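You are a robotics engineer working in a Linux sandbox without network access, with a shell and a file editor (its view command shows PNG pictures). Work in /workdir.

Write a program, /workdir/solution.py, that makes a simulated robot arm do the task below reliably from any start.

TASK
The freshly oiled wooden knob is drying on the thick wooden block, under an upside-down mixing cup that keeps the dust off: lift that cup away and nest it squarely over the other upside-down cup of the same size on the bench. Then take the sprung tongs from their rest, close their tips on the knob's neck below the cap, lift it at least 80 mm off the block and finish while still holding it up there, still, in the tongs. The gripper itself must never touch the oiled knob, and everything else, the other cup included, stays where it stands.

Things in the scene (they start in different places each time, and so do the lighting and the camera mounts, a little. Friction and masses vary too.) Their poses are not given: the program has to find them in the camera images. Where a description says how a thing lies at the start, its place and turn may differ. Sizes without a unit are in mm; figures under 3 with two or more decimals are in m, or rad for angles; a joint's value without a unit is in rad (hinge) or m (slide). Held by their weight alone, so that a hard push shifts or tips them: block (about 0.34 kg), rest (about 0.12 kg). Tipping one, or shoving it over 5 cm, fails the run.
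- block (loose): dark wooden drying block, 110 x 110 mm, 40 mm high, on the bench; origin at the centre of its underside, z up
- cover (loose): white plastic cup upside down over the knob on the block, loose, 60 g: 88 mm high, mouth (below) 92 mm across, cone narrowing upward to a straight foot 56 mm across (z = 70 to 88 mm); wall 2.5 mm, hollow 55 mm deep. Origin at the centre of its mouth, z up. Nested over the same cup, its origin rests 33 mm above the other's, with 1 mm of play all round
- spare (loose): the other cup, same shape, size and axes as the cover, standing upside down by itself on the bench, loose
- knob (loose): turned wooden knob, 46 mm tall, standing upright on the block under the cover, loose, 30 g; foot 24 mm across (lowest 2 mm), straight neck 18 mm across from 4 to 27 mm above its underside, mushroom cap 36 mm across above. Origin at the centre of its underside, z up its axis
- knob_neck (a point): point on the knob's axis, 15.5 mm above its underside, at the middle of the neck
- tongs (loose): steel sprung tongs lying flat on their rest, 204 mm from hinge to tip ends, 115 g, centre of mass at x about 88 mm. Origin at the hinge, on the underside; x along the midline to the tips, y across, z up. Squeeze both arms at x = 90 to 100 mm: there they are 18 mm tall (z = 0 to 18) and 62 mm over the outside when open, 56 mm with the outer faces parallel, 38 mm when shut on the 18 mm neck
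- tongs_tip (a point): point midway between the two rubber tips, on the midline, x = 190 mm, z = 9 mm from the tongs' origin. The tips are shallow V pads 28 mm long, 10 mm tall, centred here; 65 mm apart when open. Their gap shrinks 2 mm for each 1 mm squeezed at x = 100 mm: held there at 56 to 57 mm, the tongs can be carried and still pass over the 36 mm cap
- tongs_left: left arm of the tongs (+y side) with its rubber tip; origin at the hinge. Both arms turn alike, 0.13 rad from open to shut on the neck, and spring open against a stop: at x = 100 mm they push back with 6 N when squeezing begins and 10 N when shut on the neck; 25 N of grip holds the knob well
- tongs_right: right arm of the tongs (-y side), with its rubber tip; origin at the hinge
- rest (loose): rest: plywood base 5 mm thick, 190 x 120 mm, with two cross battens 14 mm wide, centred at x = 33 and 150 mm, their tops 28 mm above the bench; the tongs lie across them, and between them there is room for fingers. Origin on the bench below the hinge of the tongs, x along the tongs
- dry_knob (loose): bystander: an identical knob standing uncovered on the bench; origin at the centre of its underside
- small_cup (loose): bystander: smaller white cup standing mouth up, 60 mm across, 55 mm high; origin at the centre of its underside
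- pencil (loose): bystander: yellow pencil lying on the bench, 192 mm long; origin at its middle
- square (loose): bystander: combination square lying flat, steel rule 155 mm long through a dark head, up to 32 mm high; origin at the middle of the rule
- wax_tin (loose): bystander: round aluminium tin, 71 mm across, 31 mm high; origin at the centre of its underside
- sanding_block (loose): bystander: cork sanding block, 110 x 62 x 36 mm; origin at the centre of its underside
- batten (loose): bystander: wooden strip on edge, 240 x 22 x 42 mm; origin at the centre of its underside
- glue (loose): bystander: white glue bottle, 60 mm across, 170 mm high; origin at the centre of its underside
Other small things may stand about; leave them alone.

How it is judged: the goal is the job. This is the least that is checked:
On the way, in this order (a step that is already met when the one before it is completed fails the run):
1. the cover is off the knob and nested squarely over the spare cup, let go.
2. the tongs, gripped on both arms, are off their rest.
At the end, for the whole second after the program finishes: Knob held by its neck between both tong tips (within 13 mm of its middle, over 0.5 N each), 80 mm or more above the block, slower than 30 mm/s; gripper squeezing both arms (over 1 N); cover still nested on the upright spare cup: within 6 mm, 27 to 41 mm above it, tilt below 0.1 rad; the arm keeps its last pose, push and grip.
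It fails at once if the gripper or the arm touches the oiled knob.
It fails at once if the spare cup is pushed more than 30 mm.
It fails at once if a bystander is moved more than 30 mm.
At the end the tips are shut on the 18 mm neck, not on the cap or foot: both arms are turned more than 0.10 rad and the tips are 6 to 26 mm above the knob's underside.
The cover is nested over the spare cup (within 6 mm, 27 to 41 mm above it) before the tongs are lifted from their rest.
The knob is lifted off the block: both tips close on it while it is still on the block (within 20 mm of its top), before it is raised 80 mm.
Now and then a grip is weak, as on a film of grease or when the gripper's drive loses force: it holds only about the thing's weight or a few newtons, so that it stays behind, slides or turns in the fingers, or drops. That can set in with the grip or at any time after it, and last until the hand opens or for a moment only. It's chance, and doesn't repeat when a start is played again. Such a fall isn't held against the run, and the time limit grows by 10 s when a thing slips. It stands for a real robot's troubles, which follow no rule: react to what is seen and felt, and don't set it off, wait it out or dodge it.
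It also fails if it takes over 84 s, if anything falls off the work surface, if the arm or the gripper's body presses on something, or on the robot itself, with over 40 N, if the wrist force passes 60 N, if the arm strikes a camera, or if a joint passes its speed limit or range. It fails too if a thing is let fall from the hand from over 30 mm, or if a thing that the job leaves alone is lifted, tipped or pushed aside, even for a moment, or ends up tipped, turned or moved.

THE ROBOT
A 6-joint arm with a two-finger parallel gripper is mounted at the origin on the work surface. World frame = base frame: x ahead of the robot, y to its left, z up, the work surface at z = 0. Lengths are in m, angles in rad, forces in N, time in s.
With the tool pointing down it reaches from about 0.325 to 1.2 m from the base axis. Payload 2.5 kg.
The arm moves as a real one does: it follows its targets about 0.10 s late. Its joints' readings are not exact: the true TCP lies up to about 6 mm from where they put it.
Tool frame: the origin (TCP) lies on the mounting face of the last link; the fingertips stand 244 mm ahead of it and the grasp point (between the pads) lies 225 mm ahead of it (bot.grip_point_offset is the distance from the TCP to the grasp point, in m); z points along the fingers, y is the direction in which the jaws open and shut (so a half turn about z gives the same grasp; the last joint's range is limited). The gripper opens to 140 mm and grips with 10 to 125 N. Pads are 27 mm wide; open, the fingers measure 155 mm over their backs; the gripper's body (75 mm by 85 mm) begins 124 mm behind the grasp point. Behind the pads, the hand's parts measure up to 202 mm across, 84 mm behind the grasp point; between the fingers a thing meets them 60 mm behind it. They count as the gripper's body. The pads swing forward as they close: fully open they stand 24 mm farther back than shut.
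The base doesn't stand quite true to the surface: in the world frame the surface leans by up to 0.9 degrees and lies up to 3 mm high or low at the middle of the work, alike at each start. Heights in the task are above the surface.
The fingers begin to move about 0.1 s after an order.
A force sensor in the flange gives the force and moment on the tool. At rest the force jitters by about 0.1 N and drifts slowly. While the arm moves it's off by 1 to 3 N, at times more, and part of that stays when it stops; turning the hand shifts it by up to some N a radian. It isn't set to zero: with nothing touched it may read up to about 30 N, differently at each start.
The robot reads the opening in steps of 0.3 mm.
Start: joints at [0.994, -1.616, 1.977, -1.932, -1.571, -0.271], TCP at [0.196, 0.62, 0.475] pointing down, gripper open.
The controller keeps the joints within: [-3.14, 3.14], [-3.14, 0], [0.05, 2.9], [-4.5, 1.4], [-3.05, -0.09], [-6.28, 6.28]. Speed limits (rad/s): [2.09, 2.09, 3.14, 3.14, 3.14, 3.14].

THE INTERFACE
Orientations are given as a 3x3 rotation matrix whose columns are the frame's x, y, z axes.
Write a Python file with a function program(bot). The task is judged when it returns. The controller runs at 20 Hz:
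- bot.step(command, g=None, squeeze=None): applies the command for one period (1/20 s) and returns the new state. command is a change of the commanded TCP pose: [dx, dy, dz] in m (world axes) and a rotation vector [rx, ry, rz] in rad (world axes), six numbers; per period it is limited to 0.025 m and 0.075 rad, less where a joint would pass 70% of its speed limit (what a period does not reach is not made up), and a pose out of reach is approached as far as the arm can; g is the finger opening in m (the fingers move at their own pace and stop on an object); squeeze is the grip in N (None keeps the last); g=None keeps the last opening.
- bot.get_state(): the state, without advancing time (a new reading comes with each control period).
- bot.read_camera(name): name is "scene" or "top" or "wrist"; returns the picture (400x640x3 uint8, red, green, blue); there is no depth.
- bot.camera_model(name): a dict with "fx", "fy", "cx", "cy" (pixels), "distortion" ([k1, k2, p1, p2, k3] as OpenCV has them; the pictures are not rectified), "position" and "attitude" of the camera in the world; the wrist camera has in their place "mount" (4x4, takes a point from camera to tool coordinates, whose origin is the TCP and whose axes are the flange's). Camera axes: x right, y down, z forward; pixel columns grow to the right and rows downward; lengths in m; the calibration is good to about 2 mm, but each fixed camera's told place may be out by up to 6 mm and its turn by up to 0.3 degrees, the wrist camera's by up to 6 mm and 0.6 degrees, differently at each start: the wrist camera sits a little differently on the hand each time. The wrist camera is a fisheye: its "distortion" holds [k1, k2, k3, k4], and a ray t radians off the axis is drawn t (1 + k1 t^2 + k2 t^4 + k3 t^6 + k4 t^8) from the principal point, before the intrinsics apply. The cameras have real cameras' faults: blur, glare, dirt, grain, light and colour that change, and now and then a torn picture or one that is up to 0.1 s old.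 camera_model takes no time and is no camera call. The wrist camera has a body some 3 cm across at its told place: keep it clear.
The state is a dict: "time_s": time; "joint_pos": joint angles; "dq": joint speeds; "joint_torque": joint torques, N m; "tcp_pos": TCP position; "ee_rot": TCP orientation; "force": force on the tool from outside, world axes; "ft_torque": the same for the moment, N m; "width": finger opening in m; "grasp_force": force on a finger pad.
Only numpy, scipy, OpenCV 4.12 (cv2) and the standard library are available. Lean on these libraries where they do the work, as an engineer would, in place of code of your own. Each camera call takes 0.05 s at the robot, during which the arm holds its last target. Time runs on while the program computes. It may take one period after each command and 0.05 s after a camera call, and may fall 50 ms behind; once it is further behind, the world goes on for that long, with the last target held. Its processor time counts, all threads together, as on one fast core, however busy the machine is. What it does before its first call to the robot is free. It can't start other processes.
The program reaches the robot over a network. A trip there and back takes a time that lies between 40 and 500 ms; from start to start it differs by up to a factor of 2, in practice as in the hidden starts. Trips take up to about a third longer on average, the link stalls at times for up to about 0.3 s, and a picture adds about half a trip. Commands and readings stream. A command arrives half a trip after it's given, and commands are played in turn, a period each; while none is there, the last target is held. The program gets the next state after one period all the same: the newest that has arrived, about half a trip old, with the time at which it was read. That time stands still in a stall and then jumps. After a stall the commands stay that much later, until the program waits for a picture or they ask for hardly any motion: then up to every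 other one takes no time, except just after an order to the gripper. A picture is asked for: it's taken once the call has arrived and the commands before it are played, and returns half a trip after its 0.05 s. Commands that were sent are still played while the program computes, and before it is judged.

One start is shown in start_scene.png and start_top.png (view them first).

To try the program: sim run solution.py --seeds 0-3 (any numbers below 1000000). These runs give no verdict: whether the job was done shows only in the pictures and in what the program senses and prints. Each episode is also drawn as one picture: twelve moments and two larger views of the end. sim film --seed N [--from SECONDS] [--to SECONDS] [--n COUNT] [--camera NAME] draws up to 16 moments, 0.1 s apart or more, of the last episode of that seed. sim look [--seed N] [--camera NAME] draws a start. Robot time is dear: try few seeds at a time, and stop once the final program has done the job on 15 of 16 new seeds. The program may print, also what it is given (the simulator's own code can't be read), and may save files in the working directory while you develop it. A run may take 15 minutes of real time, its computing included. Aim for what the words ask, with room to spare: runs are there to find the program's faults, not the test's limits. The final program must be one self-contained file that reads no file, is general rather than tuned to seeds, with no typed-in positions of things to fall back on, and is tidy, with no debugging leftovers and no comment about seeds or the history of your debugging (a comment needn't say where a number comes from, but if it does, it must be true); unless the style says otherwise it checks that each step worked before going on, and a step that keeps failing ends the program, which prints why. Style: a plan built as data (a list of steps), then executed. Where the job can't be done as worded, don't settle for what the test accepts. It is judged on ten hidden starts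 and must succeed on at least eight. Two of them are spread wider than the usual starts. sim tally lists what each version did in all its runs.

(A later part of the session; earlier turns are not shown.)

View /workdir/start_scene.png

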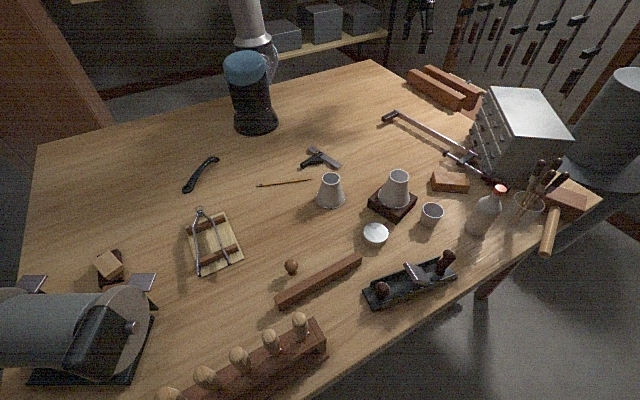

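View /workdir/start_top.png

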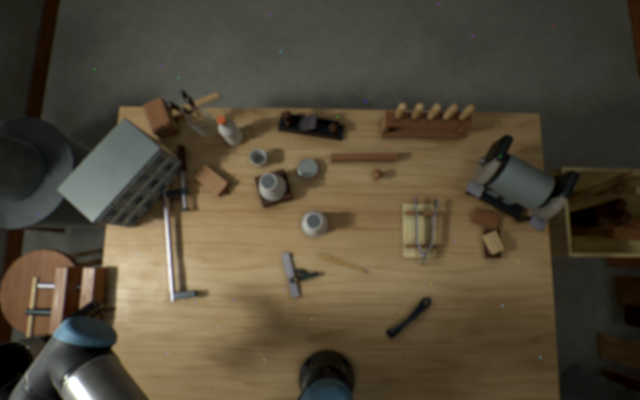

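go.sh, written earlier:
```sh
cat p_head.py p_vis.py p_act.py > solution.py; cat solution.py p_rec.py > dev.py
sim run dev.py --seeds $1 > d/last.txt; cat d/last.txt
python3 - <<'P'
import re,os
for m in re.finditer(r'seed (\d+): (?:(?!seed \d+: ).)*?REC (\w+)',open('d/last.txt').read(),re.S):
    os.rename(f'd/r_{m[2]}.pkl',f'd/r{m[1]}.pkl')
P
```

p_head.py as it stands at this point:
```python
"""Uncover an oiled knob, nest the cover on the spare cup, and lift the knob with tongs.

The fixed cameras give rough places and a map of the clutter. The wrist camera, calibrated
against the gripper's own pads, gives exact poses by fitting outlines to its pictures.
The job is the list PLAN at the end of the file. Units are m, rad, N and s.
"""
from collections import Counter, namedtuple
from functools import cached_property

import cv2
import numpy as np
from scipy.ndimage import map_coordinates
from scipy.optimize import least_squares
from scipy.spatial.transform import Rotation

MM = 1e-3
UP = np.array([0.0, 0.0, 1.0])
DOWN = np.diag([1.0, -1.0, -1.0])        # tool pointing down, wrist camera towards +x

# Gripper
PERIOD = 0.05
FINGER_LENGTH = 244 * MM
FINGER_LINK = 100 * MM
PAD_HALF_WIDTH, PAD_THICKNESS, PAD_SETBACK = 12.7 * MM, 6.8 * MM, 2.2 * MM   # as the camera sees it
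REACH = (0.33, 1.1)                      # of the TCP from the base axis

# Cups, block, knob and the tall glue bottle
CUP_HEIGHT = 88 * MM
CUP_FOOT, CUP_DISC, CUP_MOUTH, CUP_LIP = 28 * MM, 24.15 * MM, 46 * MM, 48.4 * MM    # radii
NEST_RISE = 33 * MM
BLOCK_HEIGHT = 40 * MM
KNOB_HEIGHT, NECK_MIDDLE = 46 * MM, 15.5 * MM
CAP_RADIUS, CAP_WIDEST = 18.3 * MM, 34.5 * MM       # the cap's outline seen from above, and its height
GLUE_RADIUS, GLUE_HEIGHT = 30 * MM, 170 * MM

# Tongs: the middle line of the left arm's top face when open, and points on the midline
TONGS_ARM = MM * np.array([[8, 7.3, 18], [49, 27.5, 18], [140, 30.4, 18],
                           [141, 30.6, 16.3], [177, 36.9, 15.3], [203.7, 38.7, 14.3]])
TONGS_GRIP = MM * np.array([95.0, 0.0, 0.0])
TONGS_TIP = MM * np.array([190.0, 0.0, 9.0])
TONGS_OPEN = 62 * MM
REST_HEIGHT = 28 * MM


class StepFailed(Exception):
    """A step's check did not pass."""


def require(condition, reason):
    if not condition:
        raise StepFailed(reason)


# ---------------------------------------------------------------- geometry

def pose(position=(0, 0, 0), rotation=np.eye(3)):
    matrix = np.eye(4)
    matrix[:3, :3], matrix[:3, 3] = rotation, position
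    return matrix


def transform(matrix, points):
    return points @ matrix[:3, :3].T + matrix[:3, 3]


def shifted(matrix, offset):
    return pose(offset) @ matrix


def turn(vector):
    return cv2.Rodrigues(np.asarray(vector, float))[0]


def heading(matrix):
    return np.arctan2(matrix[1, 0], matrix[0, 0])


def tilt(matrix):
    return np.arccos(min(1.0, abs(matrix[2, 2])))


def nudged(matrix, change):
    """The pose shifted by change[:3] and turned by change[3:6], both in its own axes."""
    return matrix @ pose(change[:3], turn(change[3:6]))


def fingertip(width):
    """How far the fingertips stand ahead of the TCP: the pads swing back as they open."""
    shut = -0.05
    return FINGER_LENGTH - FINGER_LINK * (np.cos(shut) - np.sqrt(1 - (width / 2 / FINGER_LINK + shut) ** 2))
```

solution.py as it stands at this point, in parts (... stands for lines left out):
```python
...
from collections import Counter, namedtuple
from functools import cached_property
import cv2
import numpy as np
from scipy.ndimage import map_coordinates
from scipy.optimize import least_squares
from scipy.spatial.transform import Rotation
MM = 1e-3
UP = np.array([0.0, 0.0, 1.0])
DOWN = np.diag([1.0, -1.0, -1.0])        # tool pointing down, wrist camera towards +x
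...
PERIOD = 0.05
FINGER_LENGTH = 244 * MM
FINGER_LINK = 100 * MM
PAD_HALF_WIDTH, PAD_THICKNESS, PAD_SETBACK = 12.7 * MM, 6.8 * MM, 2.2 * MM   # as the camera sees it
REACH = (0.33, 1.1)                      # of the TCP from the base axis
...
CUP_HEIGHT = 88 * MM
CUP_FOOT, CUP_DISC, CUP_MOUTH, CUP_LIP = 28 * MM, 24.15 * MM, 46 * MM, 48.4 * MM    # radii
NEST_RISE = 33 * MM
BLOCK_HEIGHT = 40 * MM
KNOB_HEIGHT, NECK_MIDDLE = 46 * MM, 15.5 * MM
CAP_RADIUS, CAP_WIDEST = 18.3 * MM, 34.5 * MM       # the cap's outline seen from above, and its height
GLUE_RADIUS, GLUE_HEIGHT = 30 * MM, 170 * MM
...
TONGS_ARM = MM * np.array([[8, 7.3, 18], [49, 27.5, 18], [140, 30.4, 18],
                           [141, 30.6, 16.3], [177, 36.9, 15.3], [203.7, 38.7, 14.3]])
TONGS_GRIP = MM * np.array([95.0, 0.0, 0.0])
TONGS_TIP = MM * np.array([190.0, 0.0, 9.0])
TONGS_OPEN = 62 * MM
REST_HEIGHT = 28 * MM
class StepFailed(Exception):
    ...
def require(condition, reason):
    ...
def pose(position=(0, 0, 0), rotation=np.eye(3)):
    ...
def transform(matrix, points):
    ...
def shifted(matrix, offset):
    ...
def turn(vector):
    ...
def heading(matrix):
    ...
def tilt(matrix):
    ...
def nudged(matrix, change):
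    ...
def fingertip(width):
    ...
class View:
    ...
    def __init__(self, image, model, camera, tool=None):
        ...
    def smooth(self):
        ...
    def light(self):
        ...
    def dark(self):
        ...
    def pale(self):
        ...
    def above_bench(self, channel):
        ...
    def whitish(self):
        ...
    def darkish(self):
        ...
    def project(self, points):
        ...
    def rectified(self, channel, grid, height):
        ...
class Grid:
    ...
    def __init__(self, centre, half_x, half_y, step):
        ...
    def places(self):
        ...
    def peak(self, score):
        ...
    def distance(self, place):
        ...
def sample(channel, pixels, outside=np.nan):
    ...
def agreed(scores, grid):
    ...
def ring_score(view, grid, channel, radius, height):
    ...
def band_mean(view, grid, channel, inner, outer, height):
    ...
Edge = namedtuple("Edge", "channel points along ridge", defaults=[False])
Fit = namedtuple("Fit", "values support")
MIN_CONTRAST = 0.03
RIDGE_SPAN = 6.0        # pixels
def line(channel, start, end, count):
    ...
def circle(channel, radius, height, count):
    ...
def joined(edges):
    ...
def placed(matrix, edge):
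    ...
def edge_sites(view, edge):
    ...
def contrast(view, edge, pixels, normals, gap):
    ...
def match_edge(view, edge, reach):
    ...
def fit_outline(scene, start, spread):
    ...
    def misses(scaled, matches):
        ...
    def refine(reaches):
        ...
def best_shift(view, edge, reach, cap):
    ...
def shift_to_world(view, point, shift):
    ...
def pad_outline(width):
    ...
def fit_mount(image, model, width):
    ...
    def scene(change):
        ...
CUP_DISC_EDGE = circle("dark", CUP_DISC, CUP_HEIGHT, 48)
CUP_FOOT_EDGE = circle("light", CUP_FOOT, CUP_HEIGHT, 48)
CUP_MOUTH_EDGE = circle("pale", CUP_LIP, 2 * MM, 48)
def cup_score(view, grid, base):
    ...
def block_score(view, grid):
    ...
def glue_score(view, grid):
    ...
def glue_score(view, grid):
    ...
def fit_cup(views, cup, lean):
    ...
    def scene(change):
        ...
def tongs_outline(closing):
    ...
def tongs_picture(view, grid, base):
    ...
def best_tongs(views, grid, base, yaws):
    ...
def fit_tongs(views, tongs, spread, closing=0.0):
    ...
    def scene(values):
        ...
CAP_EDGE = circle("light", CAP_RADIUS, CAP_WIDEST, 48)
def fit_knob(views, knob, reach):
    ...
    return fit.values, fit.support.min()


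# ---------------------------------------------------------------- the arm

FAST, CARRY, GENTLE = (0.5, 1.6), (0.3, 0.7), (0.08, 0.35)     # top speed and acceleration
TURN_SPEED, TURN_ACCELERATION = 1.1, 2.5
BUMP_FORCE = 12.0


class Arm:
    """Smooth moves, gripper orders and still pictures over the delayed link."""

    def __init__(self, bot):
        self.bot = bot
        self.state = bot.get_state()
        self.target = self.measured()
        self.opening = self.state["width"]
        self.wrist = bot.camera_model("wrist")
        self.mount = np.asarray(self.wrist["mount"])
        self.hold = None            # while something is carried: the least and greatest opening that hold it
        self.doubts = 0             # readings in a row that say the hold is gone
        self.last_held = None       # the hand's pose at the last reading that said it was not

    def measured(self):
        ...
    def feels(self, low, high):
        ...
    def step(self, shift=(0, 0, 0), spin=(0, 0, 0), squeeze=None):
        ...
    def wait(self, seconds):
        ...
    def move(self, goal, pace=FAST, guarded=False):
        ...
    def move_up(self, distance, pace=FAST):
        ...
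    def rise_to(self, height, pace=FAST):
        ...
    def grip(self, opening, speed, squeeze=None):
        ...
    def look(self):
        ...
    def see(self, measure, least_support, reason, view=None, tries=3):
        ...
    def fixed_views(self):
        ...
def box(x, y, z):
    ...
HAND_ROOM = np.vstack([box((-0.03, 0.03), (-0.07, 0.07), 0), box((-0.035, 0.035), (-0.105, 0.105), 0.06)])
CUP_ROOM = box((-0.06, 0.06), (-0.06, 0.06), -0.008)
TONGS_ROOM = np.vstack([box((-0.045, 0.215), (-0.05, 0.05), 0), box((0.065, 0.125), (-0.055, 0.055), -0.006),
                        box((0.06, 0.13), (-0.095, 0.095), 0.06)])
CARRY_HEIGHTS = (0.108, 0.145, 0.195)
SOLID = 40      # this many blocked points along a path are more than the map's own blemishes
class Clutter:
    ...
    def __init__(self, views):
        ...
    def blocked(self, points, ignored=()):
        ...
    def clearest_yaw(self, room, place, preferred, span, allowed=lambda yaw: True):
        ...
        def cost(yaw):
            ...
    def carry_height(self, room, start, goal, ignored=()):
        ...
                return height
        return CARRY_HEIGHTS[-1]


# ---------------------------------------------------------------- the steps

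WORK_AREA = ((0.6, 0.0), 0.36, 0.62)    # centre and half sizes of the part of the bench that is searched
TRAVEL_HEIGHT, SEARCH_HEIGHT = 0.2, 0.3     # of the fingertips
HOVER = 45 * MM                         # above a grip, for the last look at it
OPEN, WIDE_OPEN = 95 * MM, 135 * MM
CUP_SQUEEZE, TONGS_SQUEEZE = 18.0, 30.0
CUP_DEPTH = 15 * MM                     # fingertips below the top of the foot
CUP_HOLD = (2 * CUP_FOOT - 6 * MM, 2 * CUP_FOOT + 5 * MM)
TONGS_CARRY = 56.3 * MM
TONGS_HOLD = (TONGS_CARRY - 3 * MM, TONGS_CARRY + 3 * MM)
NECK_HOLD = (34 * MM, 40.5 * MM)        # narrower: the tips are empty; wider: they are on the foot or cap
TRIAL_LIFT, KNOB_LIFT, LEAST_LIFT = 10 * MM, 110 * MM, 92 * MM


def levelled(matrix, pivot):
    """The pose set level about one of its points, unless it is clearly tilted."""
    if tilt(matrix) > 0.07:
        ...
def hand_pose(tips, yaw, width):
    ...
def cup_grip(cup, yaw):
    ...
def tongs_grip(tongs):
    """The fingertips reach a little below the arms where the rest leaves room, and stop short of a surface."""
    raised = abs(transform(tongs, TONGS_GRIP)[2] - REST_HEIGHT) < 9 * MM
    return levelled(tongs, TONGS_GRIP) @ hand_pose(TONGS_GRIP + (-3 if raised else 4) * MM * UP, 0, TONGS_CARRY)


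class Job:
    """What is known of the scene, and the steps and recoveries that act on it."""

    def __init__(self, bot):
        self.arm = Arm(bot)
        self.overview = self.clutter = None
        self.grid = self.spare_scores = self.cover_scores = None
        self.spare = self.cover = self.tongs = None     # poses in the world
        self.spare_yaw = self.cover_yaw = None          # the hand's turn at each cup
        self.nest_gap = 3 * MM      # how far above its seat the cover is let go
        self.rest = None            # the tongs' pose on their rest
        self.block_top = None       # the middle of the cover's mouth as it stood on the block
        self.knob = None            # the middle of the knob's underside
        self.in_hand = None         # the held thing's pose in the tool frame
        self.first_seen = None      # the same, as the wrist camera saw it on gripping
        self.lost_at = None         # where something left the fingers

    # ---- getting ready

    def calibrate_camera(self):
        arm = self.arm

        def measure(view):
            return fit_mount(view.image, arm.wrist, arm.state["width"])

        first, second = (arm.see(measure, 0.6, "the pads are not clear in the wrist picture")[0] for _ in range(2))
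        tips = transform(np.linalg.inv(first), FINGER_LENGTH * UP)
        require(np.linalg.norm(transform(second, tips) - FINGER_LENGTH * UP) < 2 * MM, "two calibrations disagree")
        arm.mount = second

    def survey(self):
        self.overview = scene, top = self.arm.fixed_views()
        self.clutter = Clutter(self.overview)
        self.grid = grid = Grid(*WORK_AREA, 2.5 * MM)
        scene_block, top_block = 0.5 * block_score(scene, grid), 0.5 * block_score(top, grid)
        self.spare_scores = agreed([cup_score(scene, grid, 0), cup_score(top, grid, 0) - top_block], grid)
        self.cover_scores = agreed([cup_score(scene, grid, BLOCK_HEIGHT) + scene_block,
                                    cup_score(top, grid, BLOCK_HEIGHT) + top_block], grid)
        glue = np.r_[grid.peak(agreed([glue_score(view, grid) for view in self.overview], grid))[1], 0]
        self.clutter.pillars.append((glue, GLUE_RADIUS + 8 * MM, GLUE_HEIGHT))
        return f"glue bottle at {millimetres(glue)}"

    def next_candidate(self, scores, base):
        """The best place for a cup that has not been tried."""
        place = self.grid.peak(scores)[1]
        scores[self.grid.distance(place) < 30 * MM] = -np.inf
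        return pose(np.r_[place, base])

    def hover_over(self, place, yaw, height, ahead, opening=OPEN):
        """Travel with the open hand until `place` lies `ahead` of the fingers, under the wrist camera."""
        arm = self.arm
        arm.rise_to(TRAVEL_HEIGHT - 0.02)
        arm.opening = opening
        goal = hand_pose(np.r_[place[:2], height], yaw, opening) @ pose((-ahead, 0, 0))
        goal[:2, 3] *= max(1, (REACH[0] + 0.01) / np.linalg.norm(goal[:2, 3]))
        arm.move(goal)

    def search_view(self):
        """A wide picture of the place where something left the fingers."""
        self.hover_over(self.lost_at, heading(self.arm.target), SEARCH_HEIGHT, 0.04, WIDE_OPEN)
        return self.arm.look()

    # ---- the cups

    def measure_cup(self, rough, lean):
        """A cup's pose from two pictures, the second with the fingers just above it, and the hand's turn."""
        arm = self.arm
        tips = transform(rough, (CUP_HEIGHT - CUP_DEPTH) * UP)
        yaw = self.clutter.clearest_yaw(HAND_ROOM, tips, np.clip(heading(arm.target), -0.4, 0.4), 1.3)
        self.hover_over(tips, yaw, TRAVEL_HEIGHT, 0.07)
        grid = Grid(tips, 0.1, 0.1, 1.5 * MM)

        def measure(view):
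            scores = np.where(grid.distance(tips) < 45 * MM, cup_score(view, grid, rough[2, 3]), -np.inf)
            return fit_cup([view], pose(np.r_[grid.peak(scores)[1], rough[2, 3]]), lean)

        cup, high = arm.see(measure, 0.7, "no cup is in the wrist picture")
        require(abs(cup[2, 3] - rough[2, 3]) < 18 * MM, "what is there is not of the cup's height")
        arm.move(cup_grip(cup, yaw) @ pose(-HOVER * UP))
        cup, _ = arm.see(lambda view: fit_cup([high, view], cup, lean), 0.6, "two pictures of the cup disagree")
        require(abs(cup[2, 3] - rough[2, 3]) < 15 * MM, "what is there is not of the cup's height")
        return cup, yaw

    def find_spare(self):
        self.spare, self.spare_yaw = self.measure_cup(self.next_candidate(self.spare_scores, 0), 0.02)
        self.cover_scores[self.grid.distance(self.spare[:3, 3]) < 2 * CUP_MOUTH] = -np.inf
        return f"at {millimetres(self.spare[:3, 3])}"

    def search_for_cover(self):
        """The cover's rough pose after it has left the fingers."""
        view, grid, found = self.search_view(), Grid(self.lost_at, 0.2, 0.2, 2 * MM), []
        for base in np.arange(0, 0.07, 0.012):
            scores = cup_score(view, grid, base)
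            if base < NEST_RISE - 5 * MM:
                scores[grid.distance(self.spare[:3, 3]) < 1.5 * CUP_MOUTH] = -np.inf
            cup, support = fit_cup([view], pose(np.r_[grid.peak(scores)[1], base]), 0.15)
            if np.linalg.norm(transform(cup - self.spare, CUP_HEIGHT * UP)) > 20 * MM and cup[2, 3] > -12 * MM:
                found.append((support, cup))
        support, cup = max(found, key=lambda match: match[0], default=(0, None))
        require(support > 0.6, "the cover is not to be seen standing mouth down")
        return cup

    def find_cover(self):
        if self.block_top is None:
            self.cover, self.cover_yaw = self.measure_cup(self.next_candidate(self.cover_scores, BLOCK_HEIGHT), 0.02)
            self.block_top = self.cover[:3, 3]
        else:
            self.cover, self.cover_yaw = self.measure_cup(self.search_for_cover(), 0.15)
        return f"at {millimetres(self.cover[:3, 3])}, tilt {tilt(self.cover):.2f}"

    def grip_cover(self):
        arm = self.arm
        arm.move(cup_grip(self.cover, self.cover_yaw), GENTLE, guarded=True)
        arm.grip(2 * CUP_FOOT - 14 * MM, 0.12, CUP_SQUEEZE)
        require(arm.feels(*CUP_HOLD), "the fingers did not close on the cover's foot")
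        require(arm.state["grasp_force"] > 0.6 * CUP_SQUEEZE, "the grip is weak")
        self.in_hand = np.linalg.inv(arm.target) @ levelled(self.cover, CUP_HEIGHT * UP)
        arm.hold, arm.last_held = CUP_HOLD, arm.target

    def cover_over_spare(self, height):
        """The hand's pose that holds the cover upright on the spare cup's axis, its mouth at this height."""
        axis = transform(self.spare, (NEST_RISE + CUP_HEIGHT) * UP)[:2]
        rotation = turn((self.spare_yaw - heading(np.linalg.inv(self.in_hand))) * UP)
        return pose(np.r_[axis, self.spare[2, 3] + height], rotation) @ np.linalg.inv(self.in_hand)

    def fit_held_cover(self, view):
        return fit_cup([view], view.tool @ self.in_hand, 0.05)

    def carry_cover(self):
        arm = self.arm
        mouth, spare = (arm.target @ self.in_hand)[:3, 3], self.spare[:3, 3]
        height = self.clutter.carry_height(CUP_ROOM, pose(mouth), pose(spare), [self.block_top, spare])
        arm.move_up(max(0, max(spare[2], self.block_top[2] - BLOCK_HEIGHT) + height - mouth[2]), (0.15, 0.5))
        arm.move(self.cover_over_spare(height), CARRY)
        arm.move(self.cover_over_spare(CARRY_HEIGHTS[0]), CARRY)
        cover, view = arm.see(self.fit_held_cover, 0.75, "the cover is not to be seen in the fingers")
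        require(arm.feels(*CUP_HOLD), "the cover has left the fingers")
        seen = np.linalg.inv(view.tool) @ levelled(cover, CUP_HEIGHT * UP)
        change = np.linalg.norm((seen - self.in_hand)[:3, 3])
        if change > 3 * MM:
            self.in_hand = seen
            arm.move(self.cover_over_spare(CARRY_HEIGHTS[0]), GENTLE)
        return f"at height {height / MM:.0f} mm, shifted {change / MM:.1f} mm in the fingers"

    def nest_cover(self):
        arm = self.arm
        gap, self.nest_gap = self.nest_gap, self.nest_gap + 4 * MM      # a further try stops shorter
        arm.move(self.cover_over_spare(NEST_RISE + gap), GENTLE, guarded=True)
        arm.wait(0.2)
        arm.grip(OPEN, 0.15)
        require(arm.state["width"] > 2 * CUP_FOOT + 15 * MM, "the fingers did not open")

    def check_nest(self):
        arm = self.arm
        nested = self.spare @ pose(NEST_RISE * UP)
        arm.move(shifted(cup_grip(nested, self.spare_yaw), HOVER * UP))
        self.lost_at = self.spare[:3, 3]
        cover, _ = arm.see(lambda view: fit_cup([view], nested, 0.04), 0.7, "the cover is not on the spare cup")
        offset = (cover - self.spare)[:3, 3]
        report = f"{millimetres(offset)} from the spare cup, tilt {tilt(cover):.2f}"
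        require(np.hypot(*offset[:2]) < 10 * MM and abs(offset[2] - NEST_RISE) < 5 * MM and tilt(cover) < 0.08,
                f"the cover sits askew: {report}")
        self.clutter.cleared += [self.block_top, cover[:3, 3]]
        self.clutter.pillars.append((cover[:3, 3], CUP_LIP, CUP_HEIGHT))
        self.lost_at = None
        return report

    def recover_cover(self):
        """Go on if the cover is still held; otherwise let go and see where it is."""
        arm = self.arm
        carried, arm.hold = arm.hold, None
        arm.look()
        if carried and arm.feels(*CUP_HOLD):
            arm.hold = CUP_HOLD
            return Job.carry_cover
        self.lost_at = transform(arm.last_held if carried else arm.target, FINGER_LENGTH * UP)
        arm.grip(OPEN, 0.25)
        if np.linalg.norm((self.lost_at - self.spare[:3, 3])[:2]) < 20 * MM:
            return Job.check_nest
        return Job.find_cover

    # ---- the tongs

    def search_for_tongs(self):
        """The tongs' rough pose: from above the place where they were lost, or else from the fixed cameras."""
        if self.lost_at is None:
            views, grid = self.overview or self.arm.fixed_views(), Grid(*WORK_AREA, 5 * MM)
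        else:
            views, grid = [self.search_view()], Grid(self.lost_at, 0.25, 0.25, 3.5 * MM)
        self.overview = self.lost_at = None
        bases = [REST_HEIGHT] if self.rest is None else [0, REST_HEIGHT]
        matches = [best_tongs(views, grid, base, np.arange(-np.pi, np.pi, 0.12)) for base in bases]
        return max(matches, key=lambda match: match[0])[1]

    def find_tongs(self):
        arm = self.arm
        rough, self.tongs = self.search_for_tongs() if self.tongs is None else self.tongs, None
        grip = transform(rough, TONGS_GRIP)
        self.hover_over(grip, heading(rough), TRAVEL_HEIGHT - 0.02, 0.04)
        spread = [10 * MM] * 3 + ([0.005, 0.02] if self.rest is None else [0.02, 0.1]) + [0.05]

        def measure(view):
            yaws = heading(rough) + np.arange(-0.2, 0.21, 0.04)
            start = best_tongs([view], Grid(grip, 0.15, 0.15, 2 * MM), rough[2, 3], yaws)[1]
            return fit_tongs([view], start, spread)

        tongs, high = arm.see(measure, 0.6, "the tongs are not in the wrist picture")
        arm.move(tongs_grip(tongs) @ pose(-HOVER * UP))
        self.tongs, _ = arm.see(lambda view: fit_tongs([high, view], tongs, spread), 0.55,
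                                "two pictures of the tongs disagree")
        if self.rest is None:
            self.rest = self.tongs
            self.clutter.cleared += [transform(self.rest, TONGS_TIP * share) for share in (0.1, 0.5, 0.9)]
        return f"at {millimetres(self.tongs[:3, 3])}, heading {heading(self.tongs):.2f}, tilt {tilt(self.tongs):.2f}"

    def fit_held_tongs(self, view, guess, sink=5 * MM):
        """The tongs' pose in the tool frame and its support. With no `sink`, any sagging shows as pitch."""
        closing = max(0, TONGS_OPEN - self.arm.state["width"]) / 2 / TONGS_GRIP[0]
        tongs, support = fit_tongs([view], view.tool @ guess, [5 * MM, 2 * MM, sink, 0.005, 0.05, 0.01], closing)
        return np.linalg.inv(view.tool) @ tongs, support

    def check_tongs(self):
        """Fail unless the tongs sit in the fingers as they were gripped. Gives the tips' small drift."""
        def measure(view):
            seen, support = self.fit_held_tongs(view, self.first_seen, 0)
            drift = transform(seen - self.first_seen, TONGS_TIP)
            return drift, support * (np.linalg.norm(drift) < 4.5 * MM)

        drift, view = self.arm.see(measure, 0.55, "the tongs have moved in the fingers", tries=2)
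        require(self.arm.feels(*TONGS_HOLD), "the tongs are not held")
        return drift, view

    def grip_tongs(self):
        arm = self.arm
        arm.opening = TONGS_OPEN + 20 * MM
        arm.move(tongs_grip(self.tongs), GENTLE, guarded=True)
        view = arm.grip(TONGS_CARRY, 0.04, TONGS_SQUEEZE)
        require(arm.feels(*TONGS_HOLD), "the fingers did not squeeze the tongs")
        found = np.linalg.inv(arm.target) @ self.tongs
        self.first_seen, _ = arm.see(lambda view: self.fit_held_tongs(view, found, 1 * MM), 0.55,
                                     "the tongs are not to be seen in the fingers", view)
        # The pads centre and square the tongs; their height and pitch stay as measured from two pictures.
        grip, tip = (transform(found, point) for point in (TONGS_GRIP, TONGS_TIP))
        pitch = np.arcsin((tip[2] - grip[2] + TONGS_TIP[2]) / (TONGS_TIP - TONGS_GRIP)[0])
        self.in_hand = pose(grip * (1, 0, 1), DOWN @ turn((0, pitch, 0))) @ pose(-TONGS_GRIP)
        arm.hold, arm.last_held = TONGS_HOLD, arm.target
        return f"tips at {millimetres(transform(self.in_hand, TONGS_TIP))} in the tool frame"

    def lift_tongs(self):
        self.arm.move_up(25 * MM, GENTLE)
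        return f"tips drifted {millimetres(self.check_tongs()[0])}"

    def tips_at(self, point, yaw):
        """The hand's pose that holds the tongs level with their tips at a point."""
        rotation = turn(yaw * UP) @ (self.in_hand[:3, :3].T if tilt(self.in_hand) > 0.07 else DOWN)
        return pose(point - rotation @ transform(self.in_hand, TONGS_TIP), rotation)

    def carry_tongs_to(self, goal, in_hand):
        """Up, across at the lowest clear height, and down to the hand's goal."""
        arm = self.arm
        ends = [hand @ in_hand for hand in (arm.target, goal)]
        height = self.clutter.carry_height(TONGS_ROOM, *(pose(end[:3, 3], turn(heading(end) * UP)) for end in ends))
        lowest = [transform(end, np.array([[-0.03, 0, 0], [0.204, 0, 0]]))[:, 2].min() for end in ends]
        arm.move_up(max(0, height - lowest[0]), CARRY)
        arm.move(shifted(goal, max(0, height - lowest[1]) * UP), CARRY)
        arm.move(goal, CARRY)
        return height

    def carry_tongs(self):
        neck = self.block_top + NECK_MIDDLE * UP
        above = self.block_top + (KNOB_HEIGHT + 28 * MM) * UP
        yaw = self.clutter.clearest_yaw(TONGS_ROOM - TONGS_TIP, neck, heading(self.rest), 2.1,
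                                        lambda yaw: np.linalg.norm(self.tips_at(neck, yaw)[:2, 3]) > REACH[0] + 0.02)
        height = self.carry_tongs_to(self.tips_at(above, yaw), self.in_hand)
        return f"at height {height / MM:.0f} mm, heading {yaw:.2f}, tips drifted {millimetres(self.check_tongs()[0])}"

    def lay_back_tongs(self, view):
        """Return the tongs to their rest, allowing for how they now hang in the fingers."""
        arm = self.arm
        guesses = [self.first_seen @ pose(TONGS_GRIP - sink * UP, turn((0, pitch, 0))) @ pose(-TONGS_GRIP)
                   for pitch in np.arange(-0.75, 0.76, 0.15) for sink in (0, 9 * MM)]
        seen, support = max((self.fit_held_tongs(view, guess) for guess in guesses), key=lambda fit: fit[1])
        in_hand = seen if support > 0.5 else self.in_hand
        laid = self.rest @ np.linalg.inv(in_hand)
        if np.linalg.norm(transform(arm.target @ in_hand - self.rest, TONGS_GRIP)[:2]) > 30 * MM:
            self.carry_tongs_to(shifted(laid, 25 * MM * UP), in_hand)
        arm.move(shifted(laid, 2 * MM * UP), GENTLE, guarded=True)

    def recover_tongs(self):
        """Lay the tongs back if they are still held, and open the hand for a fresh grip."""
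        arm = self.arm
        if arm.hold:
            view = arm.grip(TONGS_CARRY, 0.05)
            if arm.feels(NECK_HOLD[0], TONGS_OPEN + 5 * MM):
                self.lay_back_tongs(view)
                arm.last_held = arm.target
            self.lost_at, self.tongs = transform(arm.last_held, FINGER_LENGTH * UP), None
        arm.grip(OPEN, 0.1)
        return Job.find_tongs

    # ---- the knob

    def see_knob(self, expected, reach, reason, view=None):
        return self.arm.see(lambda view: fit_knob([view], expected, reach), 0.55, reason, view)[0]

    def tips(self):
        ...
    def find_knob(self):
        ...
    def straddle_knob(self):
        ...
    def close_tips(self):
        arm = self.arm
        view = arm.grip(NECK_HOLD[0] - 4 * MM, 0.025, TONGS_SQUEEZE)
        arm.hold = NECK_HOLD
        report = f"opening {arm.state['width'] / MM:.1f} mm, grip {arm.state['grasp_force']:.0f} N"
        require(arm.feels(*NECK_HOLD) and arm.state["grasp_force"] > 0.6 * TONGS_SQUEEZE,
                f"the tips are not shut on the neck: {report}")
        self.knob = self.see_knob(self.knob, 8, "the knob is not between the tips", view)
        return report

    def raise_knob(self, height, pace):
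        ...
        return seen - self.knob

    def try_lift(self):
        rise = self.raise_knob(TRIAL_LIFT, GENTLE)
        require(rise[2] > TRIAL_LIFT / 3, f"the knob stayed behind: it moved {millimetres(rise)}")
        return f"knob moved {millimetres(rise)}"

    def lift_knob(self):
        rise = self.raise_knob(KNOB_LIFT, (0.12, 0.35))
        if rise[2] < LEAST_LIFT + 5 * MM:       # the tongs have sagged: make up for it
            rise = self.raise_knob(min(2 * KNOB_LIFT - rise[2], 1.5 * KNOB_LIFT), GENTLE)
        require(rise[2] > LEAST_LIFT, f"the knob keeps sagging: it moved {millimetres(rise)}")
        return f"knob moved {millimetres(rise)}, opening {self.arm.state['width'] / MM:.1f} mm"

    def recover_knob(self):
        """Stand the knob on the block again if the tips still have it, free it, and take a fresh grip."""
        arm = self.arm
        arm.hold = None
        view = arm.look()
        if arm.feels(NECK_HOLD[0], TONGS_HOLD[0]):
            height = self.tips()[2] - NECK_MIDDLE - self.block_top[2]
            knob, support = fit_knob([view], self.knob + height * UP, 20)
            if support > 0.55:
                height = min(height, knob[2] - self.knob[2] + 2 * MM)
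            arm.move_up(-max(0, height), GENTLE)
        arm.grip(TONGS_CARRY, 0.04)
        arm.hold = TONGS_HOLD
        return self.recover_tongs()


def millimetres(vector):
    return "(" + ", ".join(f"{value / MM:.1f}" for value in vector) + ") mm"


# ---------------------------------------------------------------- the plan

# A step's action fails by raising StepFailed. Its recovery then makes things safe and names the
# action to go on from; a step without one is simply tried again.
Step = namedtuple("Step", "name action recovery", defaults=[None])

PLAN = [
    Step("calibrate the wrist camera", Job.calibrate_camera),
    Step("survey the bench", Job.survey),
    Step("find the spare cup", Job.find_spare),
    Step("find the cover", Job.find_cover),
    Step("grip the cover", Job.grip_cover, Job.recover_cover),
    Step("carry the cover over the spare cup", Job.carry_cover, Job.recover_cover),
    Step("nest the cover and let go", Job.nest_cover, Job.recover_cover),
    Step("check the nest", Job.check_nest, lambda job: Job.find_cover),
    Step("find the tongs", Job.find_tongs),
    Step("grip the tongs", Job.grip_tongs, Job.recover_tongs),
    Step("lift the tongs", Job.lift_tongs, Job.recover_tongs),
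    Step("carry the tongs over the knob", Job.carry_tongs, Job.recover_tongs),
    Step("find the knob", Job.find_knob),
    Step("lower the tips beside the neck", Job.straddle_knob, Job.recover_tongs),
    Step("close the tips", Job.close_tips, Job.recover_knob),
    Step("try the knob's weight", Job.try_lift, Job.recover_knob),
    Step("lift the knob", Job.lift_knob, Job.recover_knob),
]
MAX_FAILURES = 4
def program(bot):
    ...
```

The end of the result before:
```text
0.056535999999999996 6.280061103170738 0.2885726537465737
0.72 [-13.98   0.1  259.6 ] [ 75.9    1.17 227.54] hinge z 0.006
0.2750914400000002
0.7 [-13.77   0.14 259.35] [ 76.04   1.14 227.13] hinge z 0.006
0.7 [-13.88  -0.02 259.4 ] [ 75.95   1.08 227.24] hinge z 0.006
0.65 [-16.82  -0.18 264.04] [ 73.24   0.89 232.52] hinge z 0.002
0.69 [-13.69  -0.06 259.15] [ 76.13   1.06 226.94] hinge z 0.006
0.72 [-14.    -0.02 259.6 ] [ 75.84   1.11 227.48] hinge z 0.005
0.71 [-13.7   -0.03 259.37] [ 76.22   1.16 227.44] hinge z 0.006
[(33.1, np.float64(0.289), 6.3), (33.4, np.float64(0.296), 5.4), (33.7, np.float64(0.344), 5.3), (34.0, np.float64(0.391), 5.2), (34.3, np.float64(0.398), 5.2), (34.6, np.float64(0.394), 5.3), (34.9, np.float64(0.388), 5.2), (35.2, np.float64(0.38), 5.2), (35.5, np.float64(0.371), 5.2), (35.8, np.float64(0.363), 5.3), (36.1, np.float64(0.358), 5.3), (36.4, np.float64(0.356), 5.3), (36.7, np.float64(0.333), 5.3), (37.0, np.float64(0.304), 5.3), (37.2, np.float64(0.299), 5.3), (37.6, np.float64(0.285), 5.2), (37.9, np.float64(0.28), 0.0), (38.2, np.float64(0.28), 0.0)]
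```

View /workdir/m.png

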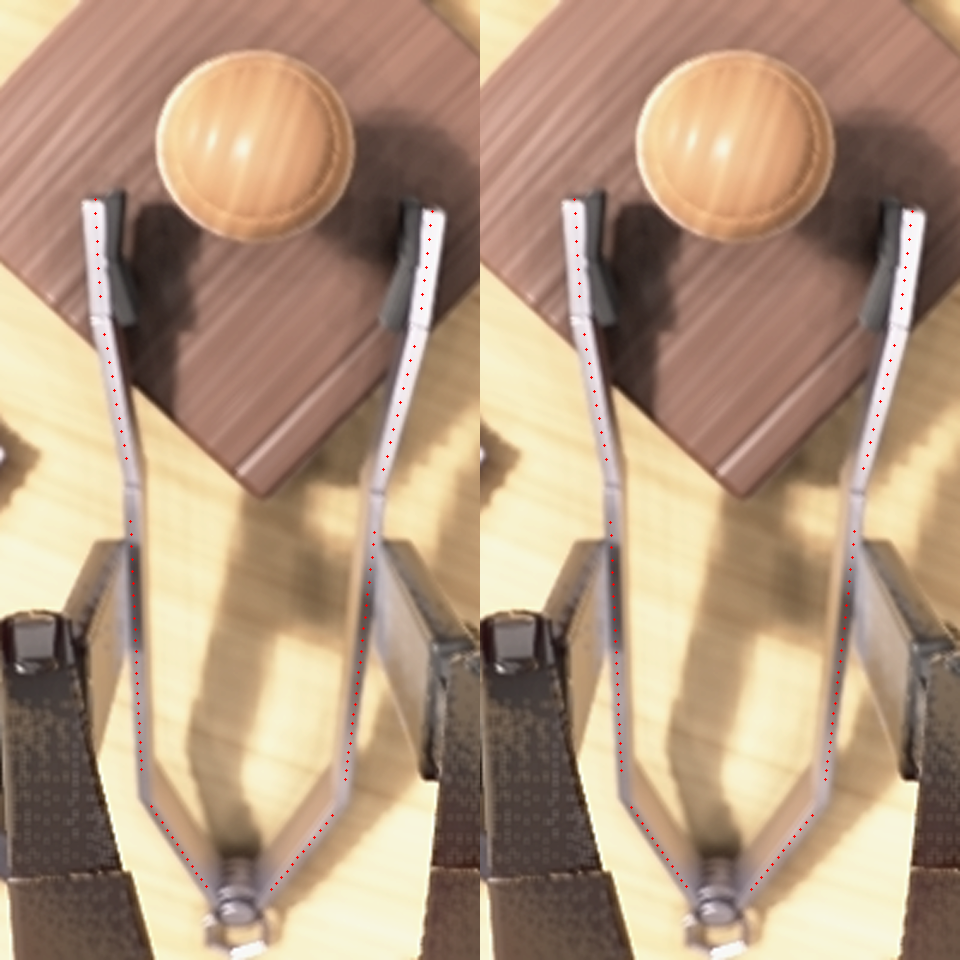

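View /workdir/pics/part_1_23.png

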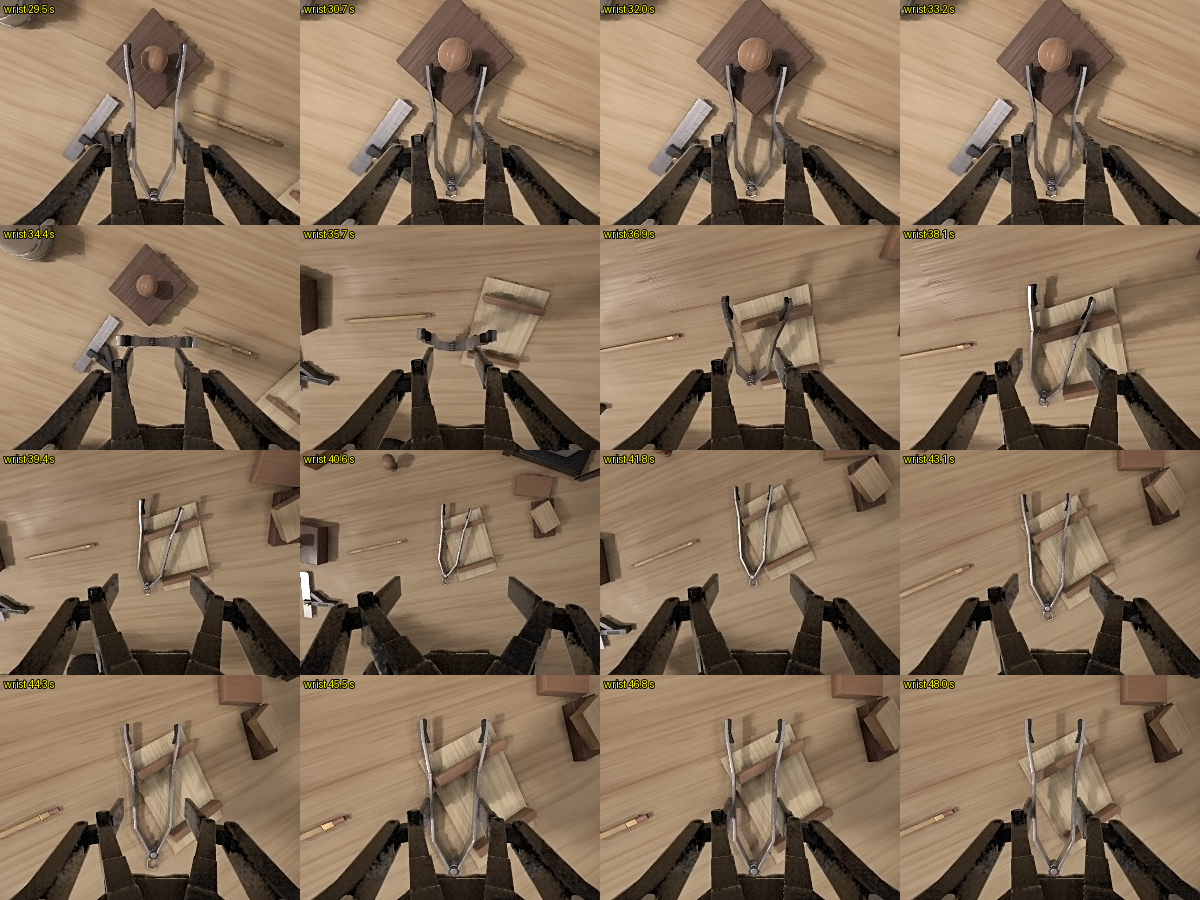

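```bash
cd /workdir; cat > t19.py <<'E'
import pickle,numpy as np
for s in (6,7,8,9,10,11,12,13,14,15,20,21,22,23,24):
    D=pickle.load(open(f'd/r{s}.pkl','rb')); L=[st for c,g,st in D['log'] if g is not None and abs(g-.0563)<1e-5]
    f=[round(st['grasp_force'],1) for st in L]; u=[f[0]]
    for a in f:
        if abs(a-u[-1])>.25: u.append(a)
    print(s,u[:40])
E
python3 t19.py
```

```text
6 [0.0, 5.8, 6.9, 7.6, 7.1]
7 [0.0, 3.2, 7.1, 7.9, 7.6, 6.8]
8 [0.0, 6.1, 7.1, 7.8, 7.3, 6.8]
9 [0.1, 6.1, 6.8, 7.5, 7.0]
10 [0.0, 6.4, 8.0, 7.1, 6.7]
11 [0.0, 6.4, 7.0, 7.5, 6.8]
12 [0.0, 0.3, 6.5, 5.8, 6.5, 6.0, 6.5]
13 [0.0, 7.8, 7.5, 6.8]
14 [0.2, 6.5, 7.1, 7.5, 7.2]
15 [0.1, 1.9, 6.5, 7.1, 7.6, 7.2]
20 [0.0, 6.4, 7.1, 7.6, 7.2, 6.8, 0.0, 3.5, 6.8, 7.4, 8.2, 7.3]
21 [0.0, 0.3, 6.3, 6.8, 7.4, 6.8, 0.0, 0.6, 0.0, 0.3, 6.3, 6.8, 7.4, 6.8, 10.3, 9.8, 9.0, 7.9, 7.5, 0.0, 6.3, 6.9, 7.4, 7.0]
22 [0.0, 5.8, 6.5, 6.8, 7.8, 6.9, 5.1, 6.8]
23 [0.0, 0.3, 6.9, 7.5, 6.8, 1.0, 0.0, 4.9, 6.3, 5.4, 0.0, 1.5, 8.2, 10.0, 9.3, 8.1, 7.2]
24 [0.0, 0.3, 6.4, 7.0, 7.5, 6.8, 10.1, 9.8, 9.3, 8.4, 6.9, 0.0, 0.3, 6.4, 6.9, 7.5, 6.8]
```

```bash
cd /workdir; python3 - <<'E'
def rep(a,b,n=1):
    global s
    assert s.count(a)==n,(s.count(a),a); s=s.replace(a,b)
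def sect(a,b,new):
    global s
    i=s.index(a); j=s.index(b,i); s=s[:i]+new+s[j:]
s=open('p_head.py').read()
rep("from functools","from contextlib import suppress\nfrom functools")
open('p_head.py','w').write(s)
s=open('p_act.py').read()
rep("BUMP_FORCE = 12.0\n","""BUMP_FORCE = 12.0

# What the fingers read while they hold a thing: a range of openings and a least force
Hold = namedtuple("Hold", "narrowest widest force", defaults=[0.1])
""")
rep("# while something is carried: the least and greatest opening that hold it","# watched during moves, while something is carried")
rep("# the hand's pose at the last reading that said it was not","# the hand's pose when the hold was last felt")
sect("    def feels","    def step",'''    def feels(self, hold):
        return hold.narrowest < self.state["width"] < hold.widest and self.state["grasp_force"] > hold.force

''')
s=s.replace("feels(*","feels(")
rep("CUP_HOLD = (","CUP_HOLD = Hold("); rep("TONGS_HOLD = (","TONGS_HOLD = Hold(")
rep("NECK_HOLD = (34 * MM, 40.5 * MM)        # narrower","NECK_HOLD = Hold(34 * MM, 40 * MM)      # narrower")
rep("NECK_HOLD[0] - 4","NECK_HOLD.narrowest - 4")
rep("arm.feels(NECK_HOLD[0], TONGS_HOLD[0])","arm.feels(Hold(NECK_HOLD.narrowest, TONGS_HOLD.narrowest))")
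rep('''        require(self.arm.feels(TONGS_HOLD), "the tongs are not held")
''','''        require(self.arm.feels(TONGS_HOLD), "the tongs are not held")
        self.arm.hold = TONGS_HOLD._replace(force=max(0.1, self.arm.state["grasp_force"] - 1.2))
''')
rep('''    def fit_held_tongs(self, view, guess, sink=5 * MM):
        """The tongs' pose in the tool frame and its support. With no `sink`, any sagging shows as pitch."""
        closing = max(0, TONGS_OPEN - self.arm.state["width"]) / 2 / TONGS_GRIP[0]
        tongs, support = fit_tongs([view], view.tool @ guess, [5 * MM, 2 * MM, sink, 0.005, 0.05, 0.01], closing)
''','''    def closing(self):
        """How far each arm of the held tongs is turned in."""
        return max(0, TONGS_OPEN - self.arm.state["width"]) / 2 / TONGS_GRIP[0]

    def fit_held_tongs(self, view, guess, sink):
        """The tongs' pose in the tool frame and its support. With no room to `sink`, any sagging shows as pitch."""
        spread = [5 * MM, 2 * MM, sink, 0.005, 0.05, 0.01]
        tongs, support = fit_tongs([view], view.tool @ guess, spread, self.closing())
''')
sect("    def lay_back_tongs","    # ---- the knob",'''    def put_down_tongs(self, view):
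        """Return the tongs to their rest, allowing for how they now hang, unless they are down already."""
        arm = self.arm
        guesses = slipped_tongs(view, view.tool @ self.first_seen, self.closing(), 4)
        fits = [self.fit_held_tongs(view, np.linalg.inv(view.tool) @ guess, 5 * MM) for guess in guesses]
        in_hand, support = max(fits, key=lambda fit: fit[1])
        if support > 0.5:
            tongs, laid = view.tool @ in_hand, self.rest @ np.linalg.inv(in_hand)
            if tongs[2, 3] < self.rest[2, 3] - REST_HEIGHT + 12 * MM:
                return
            if np.linalg.norm(transform(tongs - self.rest, TONGS_GRIP)[:2]) > 30 * MM:
                self.carry_tongs_to(shifted(laid, 22 * MM * UP), in_hand)
        else:       # they dangle by their heavier hinge end: come in from behind, so that they lie down forwards
            laid = tongs_grip(self.rest)
            arm.rise_to(DANGLE_HEIGHT, CARRY)
            arm.move(hand_pose(np.r_[self.rest[:2, 3], DANGLE_HEIGHT], heading(self.rest), TONGS_CARRY), CARRY)
            arm.move(shifted(laid, 22 * MM * UP), (0.12, 0.35))
        with suppress(StepFailed):      # a bump only means that they are down sooner
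            arm.move(shifted(laid, 2 * MM * UP), GENTLE, guarded=True)

    def recover_tongs(self):
        """Put the tongs down if they are still held, and open the hand for a fresh grip."""
        arm = self.arm
        if arm.hold:
            view = arm.grip(TONGS_CARRY, 0.04)
            if arm.feels(Hold(NECK_HOLD.narrowest, TONGS_OPEN + 15 * MM)):
                self.put_down_tongs(view)
                arm.last_held = arm.target
            self.lost_at, self.tongs = transform(arm.last_held, FINGER_LENGTH * UP), None
        arm.grip(OPEN, 0.1)
        return Job.find_tongs

    def recover_carry(self):
        """Carry on if the tongs turn out to sit as they did."""
        if self.arm.feels(TONGS_HOLD):
            with suppress(StepFailed):
                self.check_tongs()
                return Job.carry_tongs
        return self.recover_tongs()

''')
rep('Job.carry_tongs, Job.recover_tongs)','Job.carry_tongs, Job.recover_carry)')
rep("TRAVEL_HEIGHT, SEARCH_HEIGHT = 0.2, 0.3     # of the fingertips","TRAVEL_HEIGHT, DANGLE_HEIGHT, SEARCH_HEIGHT = 0.2, 0.27, 0.3    # of the fingertips")
sect("    def lift_knob","def millimetres",'''    def lift_knob(self):
        rise = self.raise_knob(KNOB_LIFT, (0.12, 0.35))
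        if rise[2] < LEAST_LIFT + 5 * MM:       # the tongs have sagged: make up for it
            rise = self.raise_knob(min(2 * KNOB_LIFT - rise[2], 1.5 * KNOB_LIFT), GENTLE)
        for _ in range(3):
            before, rise = rise, self.see_knob(self.knob + rise, 8, "the knob has left the tips") - self.knob
            require(rise[2] > LEAST_LIFT, f"the knob keeps sagging: it has moved {millimetres(rise)}")
            require(self.arm.feels(NECK_HOLD._replace(force=0.5 * TONGS_SQUEEZE)), "the grip has weakened")
            if np.all(abs(rise - before) < MM * np.array([1, 1, 4])):
                return f"knob moved {millimetres(rise)} and is still, opening {self.arm.state['width'] / MM:.1f} mm"
        raise StepFailed("the knob does not come to rest")

    def recover_knob(self):
        """Stand the knob on the block again if the tips still have it, then take a fresh grip on the tongs."""
        arm = self.arm
        arm.hold = None
        view = arm.look()
        if arm.feels(Hold(NECK_HOLD.narrowest, TONGS_HOLD.narrowest)):
            height = self.tips()[2] - NECK_MIDDLE - self.block_top[2]
            knob, support = fit_knob([view], self.knob + height * UP, 20)
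            if support > 0.55:
                height = min(height, knob[2] - self.knob[2] + 2 * MM)
            arm.move_up(-max(0, height), GENTLE)
        arm.hold = TONGS_HOLD
        return self.recover_tongs()


''')
open('p_act.py','w').write(s)
E
bash go.sh 30-37 | grep -v "done$" | grep -E "seed|FAIL|Stop|Done|peaks|lift the knob|carry|nest|Error|Trace"
```

```text
seed 30: ran (32.7 s, 1.32 s of it while the program computed)
  peaks (forces smoothed over 0.04 s; joint_speed as a share of its limit): {'wrist_N': 7.85, 'joint_speed': 0.48}
     13.8 s  carry the cover over the spare cup: at height 108 mm, shifted 1.7 mm in the fingers
     17.5 s  check the nest: (-0.8, -0.2, 31.7) mm from the spare cup, tilt 0.02
     28.8 s  carry the tongs over the knob: at height 108 mm, heading 0.48, tips drifted (0.1, 0.1, -0.7) mm
     29.4 s  find the knob: FAILED, the knob is not standing on the block
     30.0 s  find the knob: FAILED, the knob is not standing on the block
     30.6 s  find the knob: FAILED, the knob is not standing on the block
     31.3 s  find the knob: FAILED, the knob is not standing on the block
    Stopping: 'find the knob' keeps failing.
seed 31: ran (40.9 s, 1.2 s of it while the program computed)
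  peaks (forces smoothed over 0.04 s; joint_speed as a share of its limit): {'wrist_N': 8.36, 'joint_speed': 0.58}
     14.8 s  carry the cover over the spare cup: at height 108 mm, shifted 1.2 mm in the fingers
     18.5 s  check the nest: (-0.4, 0.9, 33.1) mm from the spare cup, tilt 0.02
     31.3 s  carry the tongs over the knob: at height 145 mm, heading -0.00, tips drifted (-0.3, -0.6, -2.0) mm
     39.5 s  lift the knob: knob moved (0.2, -0.0, 108.5) mm and is still, opening 37.3 mm
    Done: the knob is held up in the tongs.
seed 32: ran (39.66 s, 1.13 s of it while the program computed)
  peaks (forces smoothed over 0.04 s; joint_speed as a share of its limit): {'wrist_N': 7.66, 'joint_speed': 0.46}
     14.1 s  carry the cover over the spare cup: at height 108 mm, shifted 0.4 mm in the fingers
     17.9 s  check the nest: (0.2, 0.5, 33.1) mm from the spare cup, tilt 0.01
     30.0 s  carry the tongs over the knob: at height 108 mm, heading 0.04, tips drifted (0.3, -0.4, 1.1) mm
     38.3 s  lift the knob: knob moved (0.0, -0.1, 109.7) mm and is still, opening 37.6 mm
    Done: the knob is held up in the tongs.
seed 33: ran (44.48 s, 1.73 s of it while the program computed)
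  peaks (forces smoothed over 0.04 s; joint_speed as a share of its limit): {'wrist_N': 9.23, 'joint_speed': 0.57}
     12.0 s  grip the cover: FAILED, the grip is weak
     23.8 s  carry the cover over the spare cup: at height 108 mm, shifted 1.5 mm in the fingers
     27.6 s  check the nest: (-0.3, 0.6, 33.5) mm from the spare cup, tilt 0.02
     40.1 s  carry the tongs over the knob: at height 145 mm, heading -0.30, tips drifted (-0.3, -0.2, -1.7) mm
     40.8 s  find the knob: FAILED, the knob is not standing on the block
     41.6 s  find the knob: FAILED, the knob is not standing on the block
     42.3 s  find the knob: FAILED, the knob is not standing on the block
     43.0 s  find the knob: FAILED, the knob is not standing on the block
    Stopping: 'find the knob' keeps failing.
seed 34: ran (37.33 s, 1.14 s of it while the program computed)
  peaks (forces smoothed over 0.04 s; joint_speed as a share of its limit): {'wrist_N': 8.97, 'joint_speed': 0.54}
     12.8 s  carry the cover over the spare cup: at height 108 mm, shifted 1.3 mm in the fingers
     16.7 s  check the nest: (0.7, 0.7, 32.7) mm from the spare cup, tilt 0.03
     28.1 s  carry the tongs over the knob: at height 108 mm, heading 0.75, tips drifted (-0.3, 0.1, -1.8) mm
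     36.0 s  lift the knob: knob moved (0.2, 0.1, 107.8) mm and is still, opening 37.6 mm
    Done: the knob is held up in the tongs.
seed 35: ran (39.84 s, 1.12 s of it while the program computed)
  peaks (forces smoothed over 0.04 s; joint_speed as a share of its limit): {'wrist_N': 8.38, 'joint_speed': 0.56}
     13.7 s  carry the cover over the spare cup: at height 108 mm, shifted 0.6 mm in the fingers
     17.6 s  check the nest: (-0.5, 0.3, 33.8) mm from the spare cup, tilt 0.02
     30.1 s  carry the tongs over the knob: at height 145 mm, heading -0.33, tips drifted (0.1, -0.0, -0.7) mm
     38.5 s  lift the knob: knob moved (0.3, -0.1, 107.8) mm and is still, opening 37.3 mm
    Done: the knob is held up in the tongs.
seed 36: ran (42.07 s, 1.12 s of it while the program computed)
  peaks (forces smoothed over 0.04 s; joint_speed as a share of its limit): {'wrist_N': 7.71, 'joint_speed': 0.47}
     15.2 s  carry the cover over the spare cup: at height 108 mm, shifted 0.7 mm in the fingers
     19.1 s  check the nest: (-0.5, -0.3, 31.6) mm from the spare cup, tilt 0.02
     30.9 s  carry the tongs over the knob: at height 108 mm, heading -0.01, tips drifted (0.6, -0.2, 1.7) mm
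     40.7 s  lift the knob: knob moved (2.1, 1.0, 110.5) mm and is still, opening 37.3 mm
    Done: the knob is held up in the tongs.
seed 37: ran (67.08 s, 2.28 s of it while the program computed)
  peaks (forces smoothed over 0.04 s; joint_speed as a share of its limit): {'wrist_N': 15.65, 'joint_speed': 0.58}
     15.2 s  carry the cover over the spare cup: at height 108 mm, shifted 2.3 mm in the fingers
     18.9 s  check the nest: (-1.1, 0.9, 32.8) mm from the spare cup, tilt 0.02
     33.6 s  carry the tongs over the knob: FAILED, the tongs have moved in the fingers
     57.7 s  carry the tongs over the knob: at height 145 mm, heading 0.41, tips drifted (-0.3, -0.1, -4.3) mm
     65.7 s  lift the knob: knob moved (0.3, 0.0, 108.1) mm and is still, opening 37.3 mm
    Done: the knob is held up in the tongs.
seed 30 drawn, picture: /workdir/pics/film_43_30.png
seed 31 drawn, picture: /workdir/pics/film_43_31.png
seed 32 drawn, picture: /workdir/pics/film_43_32.png
seed 33 drawn, picture: /workdir/pics/film_43_33.png
seed 34 drawn, picture: /workdir/pics/film_43_34.png
seed 35 drawn, picture: /workdir/pics/film_43_35.png
seed 36 drawn, picture: /workdir/pics/film_43_36.png
seed 37 drawn, picture: /workdir/pics/film_43_37.png
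```

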